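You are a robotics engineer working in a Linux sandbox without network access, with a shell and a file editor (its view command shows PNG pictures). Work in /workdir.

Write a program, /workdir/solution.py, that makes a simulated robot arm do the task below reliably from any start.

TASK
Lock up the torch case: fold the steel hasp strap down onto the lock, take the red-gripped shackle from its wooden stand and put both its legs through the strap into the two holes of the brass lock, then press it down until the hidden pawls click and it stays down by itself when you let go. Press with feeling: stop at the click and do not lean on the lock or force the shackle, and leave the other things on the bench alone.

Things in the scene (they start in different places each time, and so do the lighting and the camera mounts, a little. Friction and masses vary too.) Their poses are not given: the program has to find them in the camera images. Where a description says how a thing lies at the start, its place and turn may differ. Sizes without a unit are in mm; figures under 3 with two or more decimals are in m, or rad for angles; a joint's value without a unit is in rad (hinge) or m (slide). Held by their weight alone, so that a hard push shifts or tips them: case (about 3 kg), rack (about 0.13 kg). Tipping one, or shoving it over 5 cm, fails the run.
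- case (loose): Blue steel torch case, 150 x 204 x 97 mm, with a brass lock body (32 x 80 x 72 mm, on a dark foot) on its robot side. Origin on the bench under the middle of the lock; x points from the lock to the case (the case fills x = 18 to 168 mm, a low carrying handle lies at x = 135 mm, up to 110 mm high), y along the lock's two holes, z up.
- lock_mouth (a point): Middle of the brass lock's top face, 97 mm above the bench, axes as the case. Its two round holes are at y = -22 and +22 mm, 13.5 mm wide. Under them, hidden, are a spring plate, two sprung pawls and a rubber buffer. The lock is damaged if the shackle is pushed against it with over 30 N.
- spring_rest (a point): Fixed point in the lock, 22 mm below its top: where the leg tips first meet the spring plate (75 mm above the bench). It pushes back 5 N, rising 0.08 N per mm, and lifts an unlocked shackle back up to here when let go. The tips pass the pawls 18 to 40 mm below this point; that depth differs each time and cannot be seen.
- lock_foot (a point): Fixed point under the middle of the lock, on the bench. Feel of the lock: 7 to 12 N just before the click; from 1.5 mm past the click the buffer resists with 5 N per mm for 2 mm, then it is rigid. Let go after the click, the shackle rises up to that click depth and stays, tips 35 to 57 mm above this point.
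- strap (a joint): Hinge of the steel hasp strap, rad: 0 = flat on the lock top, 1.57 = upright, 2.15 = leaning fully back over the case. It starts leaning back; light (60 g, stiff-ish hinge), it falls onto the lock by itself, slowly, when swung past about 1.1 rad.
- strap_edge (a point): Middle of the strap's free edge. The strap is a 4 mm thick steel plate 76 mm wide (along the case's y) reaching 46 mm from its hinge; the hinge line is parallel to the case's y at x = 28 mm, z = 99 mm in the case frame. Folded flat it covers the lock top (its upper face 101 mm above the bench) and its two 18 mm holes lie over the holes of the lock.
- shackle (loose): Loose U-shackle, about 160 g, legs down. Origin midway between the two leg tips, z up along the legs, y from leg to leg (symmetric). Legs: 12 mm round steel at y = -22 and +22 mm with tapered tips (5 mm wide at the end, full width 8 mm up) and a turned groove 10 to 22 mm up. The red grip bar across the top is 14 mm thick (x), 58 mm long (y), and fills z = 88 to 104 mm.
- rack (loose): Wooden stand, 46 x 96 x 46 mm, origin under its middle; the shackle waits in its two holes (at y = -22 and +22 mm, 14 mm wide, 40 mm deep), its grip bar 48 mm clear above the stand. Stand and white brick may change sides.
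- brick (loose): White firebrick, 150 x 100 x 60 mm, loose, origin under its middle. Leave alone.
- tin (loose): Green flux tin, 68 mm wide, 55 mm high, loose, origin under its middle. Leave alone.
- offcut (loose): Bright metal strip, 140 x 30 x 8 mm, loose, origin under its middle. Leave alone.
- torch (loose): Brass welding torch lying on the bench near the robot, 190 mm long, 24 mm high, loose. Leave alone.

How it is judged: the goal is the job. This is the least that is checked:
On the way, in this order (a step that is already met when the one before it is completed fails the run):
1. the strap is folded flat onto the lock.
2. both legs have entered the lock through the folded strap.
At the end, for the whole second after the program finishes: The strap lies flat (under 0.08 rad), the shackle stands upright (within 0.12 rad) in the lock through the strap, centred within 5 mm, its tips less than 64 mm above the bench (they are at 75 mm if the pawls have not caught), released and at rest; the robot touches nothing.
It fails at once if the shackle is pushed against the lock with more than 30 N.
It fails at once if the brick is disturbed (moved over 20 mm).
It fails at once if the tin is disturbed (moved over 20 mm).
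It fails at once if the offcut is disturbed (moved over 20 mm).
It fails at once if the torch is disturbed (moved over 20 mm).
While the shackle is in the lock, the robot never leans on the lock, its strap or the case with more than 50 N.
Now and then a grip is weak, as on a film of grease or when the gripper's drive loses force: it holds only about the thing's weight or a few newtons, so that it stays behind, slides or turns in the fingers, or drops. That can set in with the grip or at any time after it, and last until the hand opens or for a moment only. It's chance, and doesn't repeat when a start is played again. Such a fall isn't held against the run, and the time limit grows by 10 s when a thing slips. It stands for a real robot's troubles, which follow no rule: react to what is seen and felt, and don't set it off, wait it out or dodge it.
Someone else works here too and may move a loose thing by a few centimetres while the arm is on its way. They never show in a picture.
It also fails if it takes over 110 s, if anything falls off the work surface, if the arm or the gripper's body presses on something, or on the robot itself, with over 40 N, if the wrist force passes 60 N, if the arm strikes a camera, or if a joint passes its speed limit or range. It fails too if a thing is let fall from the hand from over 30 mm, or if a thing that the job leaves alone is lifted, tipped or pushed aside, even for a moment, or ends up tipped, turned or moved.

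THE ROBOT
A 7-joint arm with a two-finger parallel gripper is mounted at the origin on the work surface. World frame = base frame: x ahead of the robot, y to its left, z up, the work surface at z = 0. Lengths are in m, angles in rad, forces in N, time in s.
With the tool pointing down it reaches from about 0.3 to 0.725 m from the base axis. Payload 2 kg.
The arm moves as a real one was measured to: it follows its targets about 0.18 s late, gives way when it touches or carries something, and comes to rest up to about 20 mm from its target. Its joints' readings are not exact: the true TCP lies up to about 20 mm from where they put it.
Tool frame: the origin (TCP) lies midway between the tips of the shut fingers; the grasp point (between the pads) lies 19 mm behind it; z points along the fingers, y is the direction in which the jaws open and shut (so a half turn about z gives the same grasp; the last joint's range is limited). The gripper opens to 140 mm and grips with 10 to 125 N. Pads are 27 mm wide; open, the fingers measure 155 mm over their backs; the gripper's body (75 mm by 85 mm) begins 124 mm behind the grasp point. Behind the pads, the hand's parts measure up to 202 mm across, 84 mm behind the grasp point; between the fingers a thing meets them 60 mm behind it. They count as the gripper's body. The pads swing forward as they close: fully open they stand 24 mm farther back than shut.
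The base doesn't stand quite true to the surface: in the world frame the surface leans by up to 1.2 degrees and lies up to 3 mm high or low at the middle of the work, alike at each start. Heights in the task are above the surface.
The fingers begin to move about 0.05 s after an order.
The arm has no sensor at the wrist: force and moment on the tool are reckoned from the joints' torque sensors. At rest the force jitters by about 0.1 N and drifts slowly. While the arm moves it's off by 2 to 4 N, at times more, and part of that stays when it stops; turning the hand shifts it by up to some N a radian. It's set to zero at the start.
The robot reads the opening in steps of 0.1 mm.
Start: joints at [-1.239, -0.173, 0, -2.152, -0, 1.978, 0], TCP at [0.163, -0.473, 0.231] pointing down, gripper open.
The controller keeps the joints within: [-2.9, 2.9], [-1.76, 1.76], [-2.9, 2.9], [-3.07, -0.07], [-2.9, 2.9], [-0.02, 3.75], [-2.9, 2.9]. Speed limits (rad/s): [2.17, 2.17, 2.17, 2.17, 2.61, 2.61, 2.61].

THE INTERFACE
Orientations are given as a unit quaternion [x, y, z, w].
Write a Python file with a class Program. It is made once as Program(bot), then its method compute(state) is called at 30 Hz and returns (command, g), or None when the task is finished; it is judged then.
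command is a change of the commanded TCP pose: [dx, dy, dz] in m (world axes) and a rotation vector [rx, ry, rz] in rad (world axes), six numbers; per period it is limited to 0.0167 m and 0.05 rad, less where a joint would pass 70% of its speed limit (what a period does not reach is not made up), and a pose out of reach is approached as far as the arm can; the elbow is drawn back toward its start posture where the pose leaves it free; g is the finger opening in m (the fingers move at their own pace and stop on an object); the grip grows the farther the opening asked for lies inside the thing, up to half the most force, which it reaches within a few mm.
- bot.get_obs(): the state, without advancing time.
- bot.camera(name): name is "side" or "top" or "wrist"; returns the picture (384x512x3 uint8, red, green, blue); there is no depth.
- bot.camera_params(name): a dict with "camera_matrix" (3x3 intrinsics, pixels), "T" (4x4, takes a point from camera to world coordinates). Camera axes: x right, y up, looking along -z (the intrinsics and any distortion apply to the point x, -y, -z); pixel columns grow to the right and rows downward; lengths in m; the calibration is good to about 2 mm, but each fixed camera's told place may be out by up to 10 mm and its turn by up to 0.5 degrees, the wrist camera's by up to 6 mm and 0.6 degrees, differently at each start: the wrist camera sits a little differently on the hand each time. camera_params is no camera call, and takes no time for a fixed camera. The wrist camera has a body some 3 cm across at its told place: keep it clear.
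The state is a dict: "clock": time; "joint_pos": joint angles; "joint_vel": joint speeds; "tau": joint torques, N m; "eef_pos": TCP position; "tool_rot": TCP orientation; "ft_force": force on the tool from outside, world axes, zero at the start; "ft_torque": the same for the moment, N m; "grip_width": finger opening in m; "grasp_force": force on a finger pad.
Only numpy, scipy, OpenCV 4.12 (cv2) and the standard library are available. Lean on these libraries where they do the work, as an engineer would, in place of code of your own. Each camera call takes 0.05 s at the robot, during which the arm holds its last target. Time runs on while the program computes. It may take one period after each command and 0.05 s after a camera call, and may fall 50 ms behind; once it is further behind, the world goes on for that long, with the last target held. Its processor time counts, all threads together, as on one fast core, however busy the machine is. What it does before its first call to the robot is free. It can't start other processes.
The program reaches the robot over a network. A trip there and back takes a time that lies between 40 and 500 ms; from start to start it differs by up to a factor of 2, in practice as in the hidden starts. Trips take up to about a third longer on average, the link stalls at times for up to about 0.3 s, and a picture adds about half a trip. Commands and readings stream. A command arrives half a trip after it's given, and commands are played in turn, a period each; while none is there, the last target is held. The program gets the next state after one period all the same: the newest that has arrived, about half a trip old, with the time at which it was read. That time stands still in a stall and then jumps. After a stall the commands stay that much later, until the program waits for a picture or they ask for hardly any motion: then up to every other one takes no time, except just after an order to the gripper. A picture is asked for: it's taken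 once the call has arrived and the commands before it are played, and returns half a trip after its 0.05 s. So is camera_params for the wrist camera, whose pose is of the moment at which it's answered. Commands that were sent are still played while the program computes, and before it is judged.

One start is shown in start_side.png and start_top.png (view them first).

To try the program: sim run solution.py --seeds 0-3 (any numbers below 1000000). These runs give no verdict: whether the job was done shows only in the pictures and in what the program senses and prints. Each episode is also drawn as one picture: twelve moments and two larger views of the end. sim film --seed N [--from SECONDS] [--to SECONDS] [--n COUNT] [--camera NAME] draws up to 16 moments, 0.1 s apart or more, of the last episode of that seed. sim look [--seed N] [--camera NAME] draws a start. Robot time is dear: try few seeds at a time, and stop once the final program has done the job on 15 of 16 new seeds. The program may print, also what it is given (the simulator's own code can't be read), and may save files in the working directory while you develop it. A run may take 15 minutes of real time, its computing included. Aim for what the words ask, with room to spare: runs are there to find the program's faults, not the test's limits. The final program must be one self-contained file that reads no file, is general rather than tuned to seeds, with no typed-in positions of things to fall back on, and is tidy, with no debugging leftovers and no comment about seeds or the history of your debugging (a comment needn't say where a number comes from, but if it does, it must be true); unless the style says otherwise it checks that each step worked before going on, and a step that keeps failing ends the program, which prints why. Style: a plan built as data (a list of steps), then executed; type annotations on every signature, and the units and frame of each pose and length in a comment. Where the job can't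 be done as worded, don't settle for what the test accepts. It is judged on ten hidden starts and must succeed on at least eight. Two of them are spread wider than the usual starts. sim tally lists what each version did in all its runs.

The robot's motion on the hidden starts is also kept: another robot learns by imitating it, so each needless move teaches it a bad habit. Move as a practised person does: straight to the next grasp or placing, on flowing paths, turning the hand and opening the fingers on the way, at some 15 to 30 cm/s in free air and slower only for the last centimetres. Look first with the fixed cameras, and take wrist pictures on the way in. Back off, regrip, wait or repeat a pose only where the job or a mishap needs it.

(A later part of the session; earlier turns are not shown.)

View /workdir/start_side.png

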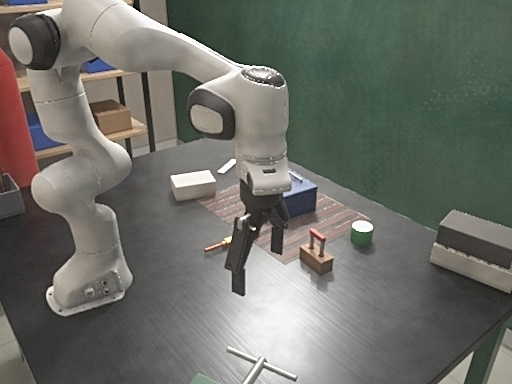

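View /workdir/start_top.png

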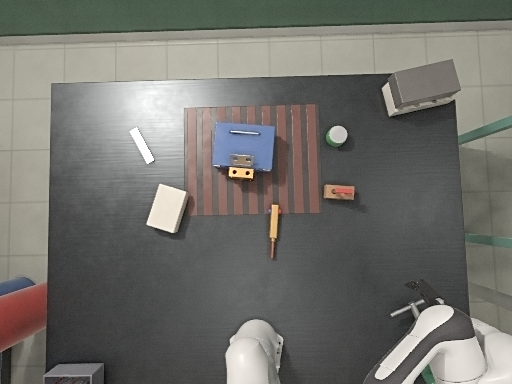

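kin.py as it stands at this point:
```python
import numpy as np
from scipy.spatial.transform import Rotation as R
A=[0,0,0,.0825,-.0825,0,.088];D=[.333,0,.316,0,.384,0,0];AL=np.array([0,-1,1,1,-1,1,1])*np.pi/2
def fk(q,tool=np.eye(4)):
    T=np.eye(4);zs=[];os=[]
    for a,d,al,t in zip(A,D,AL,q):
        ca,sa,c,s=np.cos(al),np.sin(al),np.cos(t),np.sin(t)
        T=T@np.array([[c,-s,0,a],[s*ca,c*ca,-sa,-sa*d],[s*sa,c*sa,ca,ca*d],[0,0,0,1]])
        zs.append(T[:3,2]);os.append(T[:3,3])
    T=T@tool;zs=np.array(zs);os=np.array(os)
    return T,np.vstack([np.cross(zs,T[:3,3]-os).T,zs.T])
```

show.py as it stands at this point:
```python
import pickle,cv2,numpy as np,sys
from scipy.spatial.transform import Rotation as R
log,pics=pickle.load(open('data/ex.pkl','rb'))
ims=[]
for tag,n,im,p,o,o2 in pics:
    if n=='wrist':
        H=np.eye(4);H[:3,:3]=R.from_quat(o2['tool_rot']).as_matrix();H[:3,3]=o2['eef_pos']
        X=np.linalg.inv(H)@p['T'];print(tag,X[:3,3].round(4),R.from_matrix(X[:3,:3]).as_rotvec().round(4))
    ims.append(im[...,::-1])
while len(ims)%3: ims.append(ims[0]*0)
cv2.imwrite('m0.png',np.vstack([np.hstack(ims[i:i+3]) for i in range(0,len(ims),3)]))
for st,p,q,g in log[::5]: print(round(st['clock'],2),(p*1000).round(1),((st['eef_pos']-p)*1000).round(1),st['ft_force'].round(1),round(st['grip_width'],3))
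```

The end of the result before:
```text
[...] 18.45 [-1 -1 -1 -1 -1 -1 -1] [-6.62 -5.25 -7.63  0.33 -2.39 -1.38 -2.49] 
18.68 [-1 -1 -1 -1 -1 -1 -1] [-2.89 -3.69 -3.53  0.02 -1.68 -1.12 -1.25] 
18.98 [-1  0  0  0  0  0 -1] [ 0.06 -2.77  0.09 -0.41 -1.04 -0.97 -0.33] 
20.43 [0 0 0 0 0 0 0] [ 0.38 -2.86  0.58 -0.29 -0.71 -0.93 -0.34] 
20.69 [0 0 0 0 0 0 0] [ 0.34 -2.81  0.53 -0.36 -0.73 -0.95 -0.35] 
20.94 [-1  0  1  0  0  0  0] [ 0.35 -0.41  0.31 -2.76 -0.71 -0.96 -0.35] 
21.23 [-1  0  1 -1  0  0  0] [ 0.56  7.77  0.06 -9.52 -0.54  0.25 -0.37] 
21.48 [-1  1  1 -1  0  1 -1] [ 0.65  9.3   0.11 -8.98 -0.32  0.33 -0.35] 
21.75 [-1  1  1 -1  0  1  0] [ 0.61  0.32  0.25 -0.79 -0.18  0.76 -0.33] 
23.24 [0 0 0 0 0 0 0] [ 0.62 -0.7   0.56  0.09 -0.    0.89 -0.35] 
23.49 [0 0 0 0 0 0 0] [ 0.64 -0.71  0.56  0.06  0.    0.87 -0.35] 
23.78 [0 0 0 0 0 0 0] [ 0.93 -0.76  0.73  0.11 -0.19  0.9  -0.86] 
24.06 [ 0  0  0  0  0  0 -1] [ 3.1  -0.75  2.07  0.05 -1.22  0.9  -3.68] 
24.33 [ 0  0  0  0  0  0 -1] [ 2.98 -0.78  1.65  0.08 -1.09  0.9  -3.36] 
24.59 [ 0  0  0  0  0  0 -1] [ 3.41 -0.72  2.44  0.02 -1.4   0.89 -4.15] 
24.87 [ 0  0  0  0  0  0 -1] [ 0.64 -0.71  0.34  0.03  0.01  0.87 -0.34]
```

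```bash
cd /workdir; cat >> kin.py <<'E'
MS=[4.971,.647,3.229,3.588,1.226,1.667,.736+1.3]
CM=[[.0039,.0021,-.0476],[-.0031,-.0287,.0035],[.0275,.0393,-.0665],[-.0532,.1044,.0275],[-.012,.0411,-.0384],[.0601,-.0141,-.0105],[.004,0,.14]]
IN=[.01,.02,.03,.025,.02,.004,.012]
def mass(q):
    T=np.eye(4);zs=[];os=[];M=np.eye(7)*.1
    for i,(a,d,al,t) in enumerate(zip(A,D,AL,q)):
        ca,sa,c,s=np.cos(al),np.sin(al),np.cos(t),np.sin(t)
        T=T@np.array([[c,-s,0,a],[s*ca,c*ca,-sa,-sa*d],[s*sa,c*sa,ca,ca*d],[0,0,0,1]])
        zs.append(T[:3,2]);os.append(T[:3,3]);p=T[:3,:3]@CM[i]+T[:3,3]
        Z=np.array(zs);Jv=np.cross(Z,p-np.array(os))
        M[:i+1,:i+1]+=MS[i]*Jv@Jv.T+IN[i]*Z@Z.T
    return M
E
cat > t4.py <<'E'
import pickle;from kin import *
from scipy.signal import savgol_filter
np.set_printoptions(precision=2,suppress=True,linewidth=200)
log,pics=pickle.load(open('data/ex0.pkl','rb'))
tool=np.eye(4);tool[2,3]=.3509; fl=np.eye(4);fl[2,3]=.107
q0=np.array([-1.239,-0.173,0,-2.152,0,1.978,0])
c=np.array([l[0]['clock'] for l in log]);Q=np.array([l[0]['joint_pos'] for l in log]);V=np.array([l[0]['joint_vel'] for l in log])
def ik(k):
  qt=Q[0].copy();QT=[]
  for st,p,qq,g in log:
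    for it in range(2):
        T,J=fk(qt,tool);e=np.r_[p-T[:3,3],(R.from_quat(qq)*R.from_matrix(T[:3,:3]).inv()).as_rotvec()]
        Jp=np.linalg.pinv(J);qt=qt+Jp@e
        if it==0: qt+=(np.eye(7)-Jp@J)@(q0-qt)*k
    QT.append(qt.copy())
  return np.array(QT)
for k in (.01,.02,.03,.05): print(k,(ik(k)-Q)[[109,110,160,210,300,385,440],2])
E
python3 t4.py
```

```text
0.01 [0.24 0.25 0.39 0.48 0.57 0.51 0.48]
0.02 [0.24 0.24 0.36 0.46 0.57 0.51 0.48]
0.03 [0.23 0.23 0.34 0.47 0.57 0.51 0.48]
0.05 [0.22 0.23 0.32 0.48 0.57 0.51 0.48]
```

```bash
cd /workdir; sed -i 's/@(q0-qt)\*k/@((q0-qt)*[0,0,1,0,0,0,0])*k/' t4.py; python3 t4.py
```

```text
0.01 [0.09 0.09 0.17 0.17 0.15 0.11 0.06]
0.02 [-0.04 -0.04  0.    0.    0.    0.03  0.03]
0.03 [-0.13 -0.13 -0.09 -0.07 -0.04  0.04  0.05]
0.05 [-0.25 -0.25 -0.18 -0.12 -0.05  0.07  0.08]
```

```bash
cd /workdir; which gcc cc; cat >> t4.py <<'E'
QT=ik(.02)
Kq=np.diag([40,30,50,25,35,25,10.]);Dq=np.diag([4,6,5,5,3,2,1.]);Dx=np.diag([37,37,37,2,2,2.])
cp=c.copy();
segs=np.split(np.arange(len(c)),np.nonzero(np.diff(c)>.45)[0]+1)
rows=[]
for sg in segs:
    if len(sg)<20: continue
    tt,ix=np.unique(c[sg],return_index=True);tg=np.arange(tt[0],tt[-1],1/30)
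    q=np.array([np.interp(tg,tt,Q[sg][ix,j]) for j in range(7)]).T;v=np.array([np.interp(tg,tt,V[sg][ix,j]) for j in range(7)]).T
    a=savgol_filter(v,7,2,deriv=1,delta=1/30,axis=0)
    off=np.percentile(c[sg]-np.arange(len(sg))/30,70)
    rows.append((sg,tg,q,v,a,off,[mass(x) for x in q],[fk(x,fl)[1] for x in q],[fk(x,tool)[1] for x in q]))
for kx in (200,400,750):
 for dl in (.45,.5,.55,.6,.65):
  TA=[];VV=[]
  for sg,tg,q,v,a,off,M,JF,JT in rows:
    tc=off+np.arange(len(sg))/30+dl
    qt=np.array([np.interp(tg,tc,QT[sg,j]) for j in range(7)]).T
    for i in range(len(tg)):
        Jf=JF[i];dq=np.linalg.pinv(Jf)@Jf@(qt[i]-q[i])
        TA.append((Kq+Jf.T@np.diag([kx]*3+[15]*3)@Jf)@dq-(Dq+Jf.T@Dx@Jf)@v[i]-M[i]@a[i]);VV.append(v[i])
  TA=np.array(TA);VV=np.array(VV);o=[]
  for j in range(7):
    m=abs(VV[:,j])>.02;X=np.c_[np.sign(VV[m,j]),np.ones(m.sum()),VV[m,j]];w=np.linalg.lstsq(X,TA[m,j])[0];o.append([*w,np.std(TA[m,j]-X@w)])
  o=np.array(o);print(kx,dl,'f',o[:,0],'b',o[:,1],'v',o[:,2],'res',o[:,3])
E
python3 t4.py
```

```text
0.01 [0.09 0.09 0.17 0.17 0.15 0.11 0.06]
0.02 [-0.04 -0.04  0.    0.    0.    0.03  0.03]
0.03 [-0.13 -0.13 -0.09 -0.07 -0.04  0.04  0.05]
0.05 [-0.25 -0.25 -0.18 -0.12 -0.05  0.07  0.08]
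200 0.45 f [-0.7   1.25 -0.13  1.03  0.85  0.61  0.59] b [ 0.25 -0.59  1.25  0.4  -0.03 -0.07 -0.7 ] v [ 9.05  1.56 14.48  1.46  3.58  3.78  1.79] res [0.95 0.77 0.95 0.65 0.26 0.31 0.72]
200 0.5 f [-0.5   0.96 -0.    0.85  0.82  0.57  0.58] b [ 0.22 -0.61  0.84  0.35 -0.06 -0.08 -0.48] v [3.66 1.2  6.33 0.85 2.01 3.34 1.05] res [0.5  0.51 0.68 0.43 0.2  0.31 0.57]
200 0.55 f [-0.29  0.68  0.14  0.71  0.78  0.54  0.61] b [ 0.2  -0.63  0.44  0.32 -0.1  -0.09 -0.27] v [-1.95  0.52 -1.96 -0.1   0.27  2.75  0.21] res [0.23 0.44 0.5  0.4  0.18 0.33 0.52]
200 0.6 f [-0.06  0.44  0.29  0.61  0.73  0.5   0.66] b [ 0.18 -0.65  0.05  0.31 -0.12 -0.1  -0.07] v [ -7.71  -0.44 -10.3   -1.33  -1.52   2.05  -0.7 ] res [0.42 0.57 0.48 0.57 0.19 0.37 0.56]
200 0.65 f [0.18 0.23 0.44 0.54 0.68 0.47 0.73] b [ 0.17 -0.66 -0.34  0.31 -0.15 -0.1   0.12] v [-13.61  -1.7  -18.64  -2.85  -3.29   1.24  -1.67] res [0.71 0.79 0.61 0.79 0.22 0.42 0.63]
400 0.45 f [-0.72  2.15 -0.7   1.37  1.    0.91  0.59] b [-0.13 -0.82  2.02  0.53  0.38 -0.07 -0.7 ] v [25.54  2.96 40.01  3.79  6.33  1.36  1.79] res [2.1  1.23 1.72 1.16 0.39 0.26 0.72]
400 0.5 f [-0.5   1.7  -0.49  1.15  0.93  0.84  0.58] b [-0.09 -0.83  1.46  0.48  0.27 -0.09 -0.48] v [16.94  2.69 26.92  2.94  4.11  1.27  1.05] res [1.33 0.78 1.23 0.68 0.27 0.16 0.57]
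400 0.55 f [-0.26  1.28 -0.25  0.98  0.87  0.76  0.61] b [-0.02 -0.86  0.92  0.45  0.16 -0.12 -0.27] v [ 8.    2.02 13.59  1.66  1.76  1.08  0.21] res [0.68 0.37 0.83 0.25 0.18 0.09 0.52]
400 0.6 f [-0.    0.89 -0.    0.85  0.8   0.69  0.66] b [ 0.06 -0.88  0.39  0.45  0.05 -0.13 -0.07] v [-1.17  1.01  0.15  0.01 -0.59  0.82 -0.7 ] res [0.25 0.24 0.57 0.31 0.15 0.12 0.56]
400 0.65 f [0.27 0.53 0.27 0.76 0.71 0.62 0.73] b [ 0.16 -0.91 -0.12  0.46 -0.06 -0.15  0.12] v [-10.57  -0.39 -13.32  -2.01  -2.88   0.47  -1.67] res [0.54 0.57 0.57 0.69 0.18 0.22 0.63]
750 0.45 f [-0.77  3.72 -1.69  1.98  1.25  1.44  0.59] b [-0.8  -1.21  3.37  0.76  1.1  -0.06 -0.7 ] v [54.39  5.41 84.69  7.87 11.14 -2.89  1.79] res [4.28 2.5  3.3  2.47 0.84 0.99 0.72]
750 0.5 f [-0.5   3.   -1.34  1.68  1.14  1.3   0.58] b [-0.62 -1.22  2.55  0.7   0.85 -0.11 -0.48] v [40.18  5.31 62.97  6.61  7.8  -2.36  1.05] res [3.   1.84 2.43 1.73 0.64 0.81 0.57]
750 0.55 f [-0.21  2.31 -0.94  1.44  1.03  1.16  0.61] b [-0.4  -1.25  1.77  0.68  0.6  -0.16 -0.27] v [25.42  4.66 40.8   4.74  4.38 -1.84  0.21] res [1.87 1.19 1.69 1.02 0.44 0.62 0.52]
750 0.6 f [ 0.1   1.66 -0.51  1.27  0.9   1.02  0.66] b [-0.15 -1.29  1.    0.69  0.35 -0.2  -0.07] v [10.27  3.54 18.43  2.34  1.03 -1.34 -0.7 ] res [0.91 0.57 1.06 0.49 0.26 0.42 0.56]
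750 0.65 f [ 0.43  1.06 -0.05  1.16  0.76  0.88  0.73] b [ 0.14 -1.34  0.26  0.73  0.11 -0.23  0.12] v [-5.25  1.9  -4.02 -0.55 -2.16 -0.87 -1.67] res [0.44 0.33 0.69 0.65 0.15 0.23 0.63]
which: no gcc in (/usr/local/sbin:/usr/local/bin:/usr/sbin:/usr/bin:/sbin:/bin)
which: no cc in (/usr/local/sbin:/usr/local/bin:/usr/sbin:/usr/bin:/sbin:/bin)
```

```bash
cd /workdir; cat > t5.py <<'E'
import pickle,cv2,numpy as np
from scipy.spatial.transform import Rotation as R
log,pics=pickle.load(open('data/ex0.pkl','rb'))
P={p[0]:p for p in pics}
def proj(p,X):
    c=(X-p['T'][:3,3])@p['T'][:3,:3];K=p['camera_matrix'];return np.c_[K[0,2]+K[0,0]*c[:,0]/-c[:,2],K[1,2]+K[0,0]*c[:,1]/c[:,2]]
out=[]
for tag,(x0,y0) in (('behind',(150,90)),('bar15',(170,130))):
    _,_,im,p,o,o2=P[tag];S=4
    z=cv2.resize(im[y0:y0+200,x0:x0+230,::-1],None,fx=S,fy=S,interpolation=cv2.INTER_CUBIC)
    z=(255*(z/255.)**.7).astype(np.uint8)
    w=o2['grip_width']/2
    X=R.from_quat(o2['tool_rot']).apply([[x,y,zz] for x in(-.0135,.0135) for y in (-w,w) for zz in (0,-.02,-.06)])+o2['eef_pos']
    for u,v in proj(p,X): cv2.circle(z,(int((u-x0+.5)*S),int((v-y0+.5)*S)),3,(0,255,0),-1)
    out.append(z)
cv2.imwrite('m0.png',np.hstack(out))
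E
python3 t5.py
```

View /workdir/m0.png

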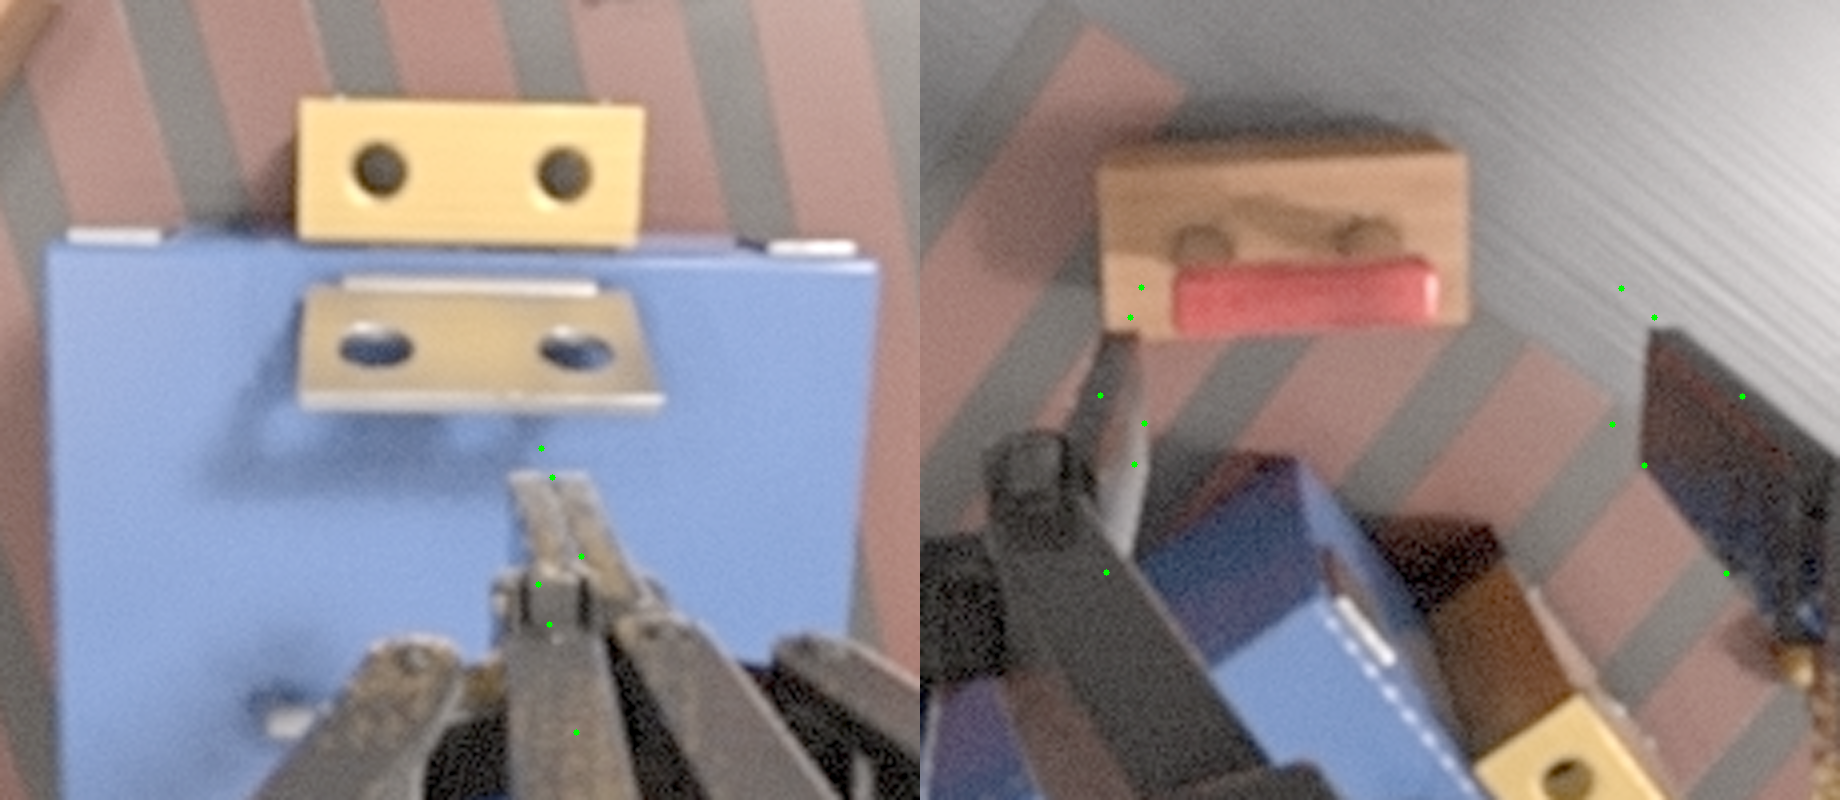

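```bash
cd /workdir; cat > core.py <<'E'
from __future__ import annotations

from dataclasses import dataclass
from typing import Any, Callable, Iterator, Sequence

import cv2
import numpy as np
from scipy.ndimage import convolve1d, map_coordinates
from scipy.optimize import least_squares
from scipy.spatial.transform import Rotation

cv2.setNumThreads(1)

Array = np.ndarray
State = dict[str, Any]
Ticks = Iterator[None]  # a behaviour: yields once per control period

PERIOD = 1 / 30  # s


class StepFailed(Exception):
    """A step did not do its job; the message says why."""


# ---------------------------------------------------------------- poses

def pose(x: float = 0, y: float = 0, z: float = 0, yaw: float = 0, pitch: float = 0, roll: float = 0) -> Array:
    """Pose from a position (m) and intrinsic z-y-x angles (rad), in the parent frame."""
    result = np.eye(4)
    result[:3, :3] = Rotation.from_euler("ZYX", [yaw, pitch, roll]).as_matrix()
    result[:3, 3] = x, y, z
    return result


def displaced(start: Array, twist: Array) -> Array:
    """`start` shifted by twist[:3] (m) and turned on the spot by twist[3:] (rad), in the parent's axes."""
    result = start.copy()
    result[:3, 3] += twist[:3]
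    result[:3, :3] = cv2.Rodrigues(np.asarray(twist[3:], float))[0] @ start[:3, :3]
    return result


def difference(goal: Array, start: Array) -> Array:
    """The twist (m, rad, parent's axes) that displaces `start` to `goal`."""
    return np.r_[goal[:3, 3] - start[:3, 3], Rotation.from_matrix(goal[:3, :3] @ start[:3, :3].T).as_rotvec()]


def apply(frame: Array, points: Array) -> Array:
    """Points (m) given in `frame`, expressed in its parent."""
    return points @ frame[:3, :3].T + frame[:3, 3]


def heading(frame: Array) -> float:
    """Direction (rad) of the frame's x axis about the parent's z."""
    return float(np.arctan2(frame[1, 0], frame[0, 0]))


def tool_pose(state: State) -> Array:
    """The TCP's pose in the world as the joints read it."""
    result = pose(*state["eef_pos"])
    result[:3, :3] = Rotation.from_quat(state["tool_rot"]).as_matrix()
    return result


inverse = np.linalg.inv
DOWN = pose(roll=np.pi)  # tool frame pointing down, in a frame with z up


# ---------------------------------------------------------------- vision

BLUE, RED, BRASS, DARK = (-1, 0, 1), (1, -1, 0), (0.5, 0.5, -1), (-0.5, -0.5, 0)  # weights on r, g, b
NOT_BLUE = (1, 0, -1)


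@dataclass
class View:
    """A picture and the camera that took it."""
    image: Array  # float r, g, b
    matrix: Array  # intrinsics, pixels
    camera: Array  # camera pose in the world

    def project(self, points: Array) -> Array:
        """Pixels (column, row) of world points (m)."""
        rays = (points - self.camera[:3, 3]) @ self.camera[:3, :3] * (1, -1, -1) @ self.matrix.T
        return rays[..., :2] / rays[..., 2:]

    def sample(self, pixels: Array) -> Array:
        """Colours at a two-dimensional array of pixels (column, row)."""
        return cv2.remap(self.image, pixels.astype(np.float32), None, cv2.INTER_LINEAR, borderMode=cv2.BORDER_REPLICATE)

    def rectify(self, plane: Array, half: float, cell: float) -> Array:
        """Map of the x-y plane of the world pose `plane`: +-half (m), cell (m) per pixel, x down, y right."""
        ticks = np.arange(-round(half / cell), round(half / cell) + 1) * cell
        x, y = np.meshgrid(ticks, ticks, indexing="ij")
        return self.sample(self.project(apply(plane, np.dstack([x, y, 0 * x]))))


def blueness(rgb: Array) -> Array:
    """0 to 1: how much a colour is the case's blue."""
    return np.clip((rgb[..., 2] - rgb[..., 0]) / (rgb.sum(-1) + 30) / 0.12 - 0.3, 0, 1)


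def redness(rgb: Array) -> Array:
    """About 0.1 to 0.2 on the grip bar, under half of that on the mat, the wood and the brass."""
    r, g, b = np.moveaxis(rgb, -1, 0)
    return np.maximum(r - g - 1.5 * abs(g - b), 0) / (r + g + b + 30)


def find_rectangle(view: View, colour: Callable[[Array], Array], plane: Array, size: tuple[float, float],
                   radius: float, yaws: Array, cell: float) -> tuple[Array, float]:
    """World pose and contrast of the best rectangle of a colour in the x-y plane of the world pose `plane`.

    size (x, y), the search radius and the cell are in m, the yaws in rad, all in the frame `plane`."""
    rim = 3 * cell
    n = int(np.ceil((np.hypot(*size) / 2 + rim) / cell))
    evidence = colour(view.rectify(plane, radius + n * cell, cell)).astype(np.float32)
    x, y = np.mgrid[-n:n + 1, -n:n + 1] * cell
    best = (-np.inf, plane)
    for yaw in yaws:
        outside = np.maximum(abs(x * np.cos(yaw) + y * np.sin(yaw)) - size[0] / 2,
                             abs(y * np.cos(yaw) - x * np.sin(yaw)) - size[1] / 2)
        inner = np.clip(0.5 - outside / cell, 0, 1)
        border = np.clip(0.5 - (outside - rim) / cell, 0, 1) - inner
        template = (inner / inner.sum() - border / border.sum()).astype(np.float32)
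        scores = cv2.matchTemplate(evidence, template, cv2.TM_CCORR)
        _, score, _, (column, row) = cv2.minMaxLoc(scores)
        if score > best[0]:
            middle = (len(scores) - 1) / 2
            best = (score, plane @ pose((row - middle) * cell, (column - middle) * cell, 0, yaw))
    return best[1], best[0]


@dataclass
class Edge:
    """Points along an outline in a thing's frame (m), their outward normals, and the colour that is inside."""
    points: Array
    normals: Array
    colour: tuple[float, float, float]


def line(start: Sequence[float], end: Sequence[float], normal: Sequence[float],
         colour: tuple[float, float, float], count: int = 12) -> Edge:
    """Straight edge between two points (m, the thing's frame)."""
    return Edge(np.linspace(start, end, count), np.tile(np.array(normal, float), (count, 1)), colour)


def arc(centre: Sequence[float], radius: float, colour: tuple[float, float, float],
        angles: Array = np.linspace(0, 2 * np.pi, 20, endpoint=False)) -> Edge:
    """Circular edge about z (m, rad, the thing's frame)."""
    normals = np.c_[np.cos(angles), np.sin(angles), 0 * angles]
    return Edge(centre + radius * normals, normals, colour)


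def fit_edges(view: View, edges: list[Edge], guess: Array, spread: Sequence[float],
              reaches: Sequence[float] = (6, 3, 2)) -> tuple[Array, Array]:
    """World pose that lays the edges on the picture, and each edge's share of points that were found there.

    spread: how far the pose may be from `guess` (m, rad, in its own axes); reaches: search distances (pixels)."""
    points = np.vstack([edge.points for edge in edges])
    beyond = points + 0.001 * np.vstack([edge.normals for edge in edges])
    colours = np.vstack([np.tile(edge.colour, (len(edge.points), 1)) for edge in edges])

    def placed(scaled: Array) -> Array:
        return guess @ displaced(np.eye(4), scaled * spread)

    def misses(scaled: Array) -> Array:
        return ((view.project(apply(placed(scaled), points)) - found) * normals).sum(1)

    def residuals(scaled: Array) -> Array:
        miss = misses(scaled)[strong]
        return np.r_[miss / (0.25 + miss ** 2) ** 0.25, scaled]

    scaled = np.zeros(6)
    for reach in reaches:
        pixels = view.project(apply(placed(scaled), points))
        normals = view.project(apply(placed(scaled), beyond)) - pixels
        normals /= np.linalg.norm(normals, axis=1, keepdims=True)
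        steps = np.arange(-reach - 1, reach + 1.1, 0.25)
        profiles = np.einsum("nsc,nc->ns", view.sample(pixels[:, None] + steps[:, None] * normals[:, None]), colours)
        falls = profiles[:, :-8] - profiles[:, 8:]
        found = pixels + steps[4:-4][falls.argmax(1), None] * normals
        strong = falls.max(1) > 8
        scaled = least_squares(residuals, scaled, method="lm", max_nfev=80, xtol=1e-4, ftol=1e-4).x
    agrees = strong & (abs(misses(scaled)) < 1.2)
    ends = np.cumsum([len(edge.points) for edge in edges])[:-1]
    return placed(scaled), np.array([part.mean() for part in np.split(agrees, ends)])


# ---------------------------------------------------------------- arm

# Links as modified Denavit-Hartenberg rows (a in m, d in m, alpha in rad); the last frame is the flange.
LINKS = ((0, 0.333, 0), (0, 0, -np.pi / 2), (0, 0.316, np.pi / 2), (0.0825, 0, np.pi / 2),
         (-0.0825, 0.384, -np.pi / 2), (0, 0, np.pi / 2), (0.088, 0.107, np.pi / 2))
LINK_POSES = [pose(a, roll=alpha) @ pose(z=d) for a, d, alpha in LINKS]
JOINT_STIFFNESS = np.diag([40.0, 30, 50, 25, 35, 25, 10])  # N m / rad
FLANGE_STIFFNESS = np.diag([400.0, 400, 400, 15, 15, 15])  # N / m and N m / rad
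JOINT_FRICTION = np.array([0.2, 0.8, 0.2, 0.75, 0.65, 0.6, 0.36])  # N m, a little under the arm's own
JOINT_BIAS = np.array([0, -0.88, 0, 0.45, 0, -0.12, 0.05])  # N m, steady load that the arm does not carry itself


def jacobians(joints: Array, tcp: Array) -> tuple[Array, Array]:
    """World Jacobians of the flange and of the point `tcp` (m, world)."""
    frame, frames = np.eye(4), []
    for link, angle in zip(LINK_POSES, joints):
        frame = frame @ displaced(link, np.r_[0, 0, 0, link[:3, 2] * angle])
        frames.append(frame)
    axes, origins = np.array(frames)[:, :3, 2], np.array(frames)[:, :3, 3]
    return tuple(np.c_[np.cross(axes, point - origins), axes].T for point in (origins[-1], tcp))


class Arm:
    """Makes the soft arm follow a reference pose, by leading it by what friction and loads would cost."""

    def __init__(self, state: State) -> None:
        self.state = state
        self.reference = tool_pose(state)  # where the TCP should be, world
        self.commanded = self.reference.copy()  # sum of the commands sent, world
        self.lead = np.zeros(6)  # commanded minus reference (m, rad, world)
        self.force = np.zeros(3)  # to be exerted at the TCP (N, world)
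        self.opening = state["grip_width"]  # m

    @property
    def pose(self) -> Array:
        """Last read TCP pose, world."""
        return tool_pose(self.state)

    def command(self) -> Array:
        """The next change of the commanded pose (m, rad, world)."""
        flange, tcp = jacobians(self.state["joint_pos"], self.state["eef_pos"])
        behind = np.linalg.pinv(tcp) @ difference(self.reference, self.pose)
        torque = JOINT_BIAS + JOINT_FRICTION * np.clip(behind / 0.003, -1, 1) + tcp[:3].T @ self.force
        stiffness = JOINT_STIFFNESS + flange.T @ FLANGE_STIFFNESS @ flange
        self.lead += 0.3 * (tcp @ np.linalg.solve(stiffness, torque) - self.lead)
        change = difference(displaced(self.reference, self.lead), self.commanded)
        change /= max(1, np.linalg.norm(change[:3]) / 0.015, np.linalg.norm(change[3:]) / 0.045)
        self.commanded = displaced(self.commanded, change)
        return change

    def move(self, *legs: tuple[Array, float], blend: float = 0.5) -> Ticks:
        """Flow through (world TCP pose, speed in m/s) legs, rounding the corners over `blend` seconds."""
        start = self.reference
        knots = np.array([np.zeros(6)] + [difference(goal, start) for goal, _ in legs])
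        durations = [max(np.linalg.norm(step[:3]) / speed, np.linalg.norm(step[3:]) / 0.9, PERIOD)
                     for step, (_, speed) in zip(np.diff(knots, axis=0), legs)]
        times = np.arange(-blend / 2, sum(durations) + blend / 2 + PERIOD, PERIOD)
        path = np.array([np.interp(times, np.r_[0, np.cumsum(durations)], column) for column in knots.T]).T
        window = np.hanning(2 * int(blend / 2 / PERIOD) + 3)
        for twist in convolve1d(path, window / window.sum(), axis=0, mode="nearest"):
            self.reference = displaced(start, twist)
            yield

    def hold(self, seconds: float) -> Ticks:
        """Keep the reference where it is."""
        for _ in range(round(seconds / PERIOD)):
            yield


# ---------------------------------------------------------------- the things

LID = pose(0.093, 0, 0.097)  # middle of the lid, case frame
LID_SIZE = (0.150, 0.204)  # m
BAR_TOP = pose(z=0.104)  # shackle frame
BAR_SIZE = (0.014, 0.058)  # m
LID_EDGES = [line((0.026, y, 0.096), (0.160, y, 0.096), (0, y, 0), BLUE, 20) for y in (-0.102, 0.102)]
LID_BACK = [line((0.168, -0.095, 0.096), (0.168, 0.095, 0.096), (1, 0, 0), BLUE, 30)]
HOLES = [arc((0, y, 0.097), 0.00675, DARK) for y in (-0.022, 0.022)]
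LOCK_EDGES = ([line((-0.012, y, 0.097), (0.012, y, 0.097), (0, y, 0), BRASS, 8) for y in (-0.04, 0.04)]
              + [line((0.016, -0.036, 0.097), (0.016, 0.036, 0.097), (1, 0, 0), BRASS, 20)])
FINGERTIP_EDGES = ([line((-0.0135, -0.005, 0), (-0.0135, 0.005, 0), (-1, 0, 0), NOT_BLUE, 8)]
                   + [line((-0.0135, y, -0.005), (-0.0135, y, -0.03), (0, y, 0), NOT_BLUE, 8) for y in (-0.007, 0.007)])
BAR_EDGES = ([line((0.007, -0.025, 0.103), (0.007, 0.025, 0.103), (1, 0, 0), RED, 20),
              line((-0.007, -0.025, 0.089), (-0.007, 0.025, 0.089), (-1, 0, 0), RED, 20)]
             + [line((-0.005, y, 0.103), (0.005, y, 0.103), (0, y, 0), RED, 8) for y in (-0.029, 0.029)])
E
cat > ex_tail.py <<'E'

import pickle
class Program:
    def __init__(s,bot):
        s.bot=bot; s.log=[]; s.pics=[]; s.arm=Arm(bot.get_obs()); s.gen=s.run(); s.tag=''
    def compute(s,st):
        s.arm.state=st
        try: next(s.gen)
        except StopIteration:
            import os
            pickle.dump((s.log,s.pics),open(f'/workdir/data/r{len(os.listdir("/workdir/data")):03d}.pkl','wb')); return None
        c=s.arm.command()
        s.log.append((st,s.arm.reference.copy(),s.arm.commanded.copy(),s.tag))
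        return c,s.arm.opening
    def pic(s,tag):
        im=s.bot.camera('wrist'); s.arm.state=s.bot.get_obs()
        v=View(im.astype(np.float32),s.K,s.arm.pose@s.mount); s.pics.append((tag,im,s.K,v.camera,s.arm.pose))
        print(tag,round(s.arm.state['clock'],2),(difference(s.arm.pose,s.arm.reference)*1000).round(1),s.arm.state['ft_force'].round(1)); return v
    def run(s):
        a=s.arm
        p=s.bot.camera_params('wrist'); s.K=p['camera_matrix']; s.mount=inverse(a.pose)@p['T']
        p=s.bot.camera_params('top'); im=s.bot.camera('top'); v=View(im.astype(np.float32),p['camera_matrix'],p['T']); s.pics.append(('top',im,v.matrix,v.camera,a.pose))
        lid,sc=find_rectangle(v,blueness,pose(.6,0,.097),LID_SIZE,.3,np.arange(-.8,.81,.08),.005); case=lid@inverse(LID)
        bar,sb=find_rectangle(v,redness,pose(.5,0,.11),BAR_SIZE,.45,np.arange(-1.5,1.6,.15),.004); sh=bar@inverse(BAR_TOP)
        print(case[:3,3],heading(case),sc,sh[:3,3],heading(sh),sb)
        a.opening=0; lean=DOWN@pose(pitch=.2)
        yield from a.move((case@pose(.06,-.05,.21)@lean,.3),(case@pose(.082,0,.17)@lean,.2)); yield from a.hold(.3)
        v=s.pic('P1')
        tip,q=fit_edges(v,FINGERTIP_EDGES,a.pose,(.01,.01,1e-5,1e-5,1e-5,1e-5),(12,6,2)); print('tip',(inverse(a.pose)@tip)[:3,3],q)
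        s.mount=inverse(tip)@v.camera; v.camera=a.pose@s.mount
        lid,sc=find_rectangle(v,blueness,case@LID,LID_SIZE,.06,np.arange(-.2,.21,.04),.003)
        c,q=fit_edges(v,LID_EDGES+LID_BACK+LOCK_EDGES+HOLES,lid@inverse(LID),(.01,.01,.015,.02,.02,.05),(10,6,3,2)); print(sc,q,difference(c,case)); sh[:3,3]+=(c-case)[:3,3]; case=c
        s.tag='fold'
        yield from a.move((case@pose(.084,0,.118)@lean,.15),(case@pose(.018,0,.118)@lean,.12),(case@pose(0,0,.18)@DOWN,.2),blend=.4)
        a.opening=.09
        yield from a.hold(.3); s.pic('fold1');s.pic('fold2');s.pic('fold3')
        s.tag='torack'
        sh=pose(*sh[:3,3],heading(sh))
        yield from a.move((sh@pose(0,0,.145)@DOWN,.25)); yield from a.hold(.3)
        v=s.pic('P2')
        bar,sb=find_rectangle(v,redness,sh@BAR_TOP,BAR_SIZE,.06,np.arange(-.4,.41,.05),.0015)
        c,q=fit_edges(v,BAR_EDGES,bar@inverse(BAR_TOP),(.01,.01,.005,1e-4,1e-4,.1)); print(sb,q,difference(c,sh)); sh=c
        s.tag='grasp'; G=pose(z=.078)@DOWN
        yield from a.move((sh@pose(z=.04)@G,.12),(sh@G,.1),blend=.4); yield from a.hold(.3)
        s.pic('pre'); a.opening=.04; yield from a.hold(.5); s.pic('closed'); print(a.state['grip_width'],a.state['grasp_force'])
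        s.tag='carry'; a.force=np.array([0,0,1.6])
        yield from a.move((sh@pose(z=.06)@G,.15),(pose(z=.14)@sh@G,.25),(case@pose(.05,0,.14)@G,.25)); yield from a.hold(.3); s.pic('P4a')
        yield from a.move((case@pose(.015,0,.13)@G,.15)); yield from a.hold(.3); s.pic('P4b')
        yield from a.move((case@pose(0,0,.115)@G,.1)); yield from a.hold(.3); s.pic('P4c')
        s.tag='press'
        top=a.reference.copy(); z0=a.state['ft_force'][2]
        for i in range(200):
            a.reference=pose(z=-.0006*i)@top; yield
            if a.state['ft_force'][2]-z0>12: break
        a.reference=a.pose; a.opening=.085;yield from a.hold(1); a.force*=0
        yield from a.move((case@pose(0,0,.13)@G,.15)); yield from a.hold(.3); s.pic('P6')
E
cat core.py ex_tail.py > ex.py; sim run ex.py --seeds 1-1
cat > show.py <<'E'
import pickle,cv2,numpy as np,sys,glob
f=sorted(glob.glob('data/r*.pkl'))[int(sys.argv[1]) if len(sys.argv)>1 else -1];print(f)
log,pics=pickle.load(open(f,'rb'))[:2]
ims=[cv2.putText(cv2.resize(p[1][60:300,120:440,::-1],None,fx=1.6,fy=1.6,interpolation=cv2.INTER_CUBIC),p[0],(5,20),0,.7,(0,255,0),2) for p in pics]
while len(ims)%3: ims.append(ims[0]*0)
cv2.imwrite('m0.png',np.vstack([np.hstack(ims[i:i+3]) for i in range(0,len(ims),3)]))
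E
python3 show.py
```

View /workdir/m0.png

```text
seed 1: ran (34.96 s, 0.05 s of it while the program computed)
  peaks (forces smoothed over 0.04 s; joint_speed as a share of its limit): {'wrist_N': 15.66, 'joint_speed': 0.47}
  printed:
    [0.57466557 0.15789366 0.        ] 0.23999999999999957 0.6982560157775879 [ 0.46  -0.292  0.006] -0.4500000000000007 0.09648242592811584
    P1 5.37 [ -0.3  -3.1  -2.2 -10.2   2.    0.6] [0.9 5.5 2.5]
    tip [ 4.23978823e-03  4.28959357e-03 -3.62827960e-08] [1. 1. 1.]
    0.4930930733680725 [1.         0.8        0.26666667 0.75       1.         1.
     1.         1.        ] [ 0.02166149 -0.030148    0.00480363 -0.02929596 -0.01275196  0.01512012]
    fold1 8.15 [-2.5 -1.7  0.4 -3.9 -5.  -4.6] [2.4 4.1 2. ]
    fold2 8.78 [-1.2 -1.3  0.8 -3.  -6.2 -4.4] [1.4 3.9 1.8]
    fold3 9.49 [-1.2 -1.3  0.8 -3.  -6.2 -4.4] [1.4 3.9 1.8]
    P2 12.93 [ 0.8 -0.7 -0.9 -1.6 -6.5  3.1] [0.1 3.5 1.7]
    0.16501764953136444 [0.9 0.8 1.  1. ] [-1.38663658e-02  2.85742987e-03 -9.78864796e-04 -4.18081375e-07
     -1.04714278e-06  4.19533645e-02]
    pre 15.02 [-1.3  0.4 -2.1  2.4  3.9 -2.8] [ 1.2  3.7 -0.1]
    closed 16.24 [-0.3  0.3 -0.8  3.3  0.2 -3. ] [-0.3  3.5 -1.2]
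    0.055614 62.792967928689905
    P4a 20.53 [ 1.9 -1.2 -0.7 -2.2 -6.7 -5.9] [ 1.   4.4 -2.7]
    P4b 22.35 [ 0.3 -0.5  0.1  0.2  4.5 -3.8] [ 1.2  4.3 -1.4]
    P4c 24.14 [ 0.7 -0.6 -0.  -0.4  3.9 -4. ] [ 2.3  5.  -2. ]
    P6 33.43 [ 1.5 -0.4  2.   1.5 -7.3 -4.9] [0.6 3.9 0.1]
seed 1 drawn, picture: /workdir/pics/film_3_1.png
1 run
data/r003.pkl
```

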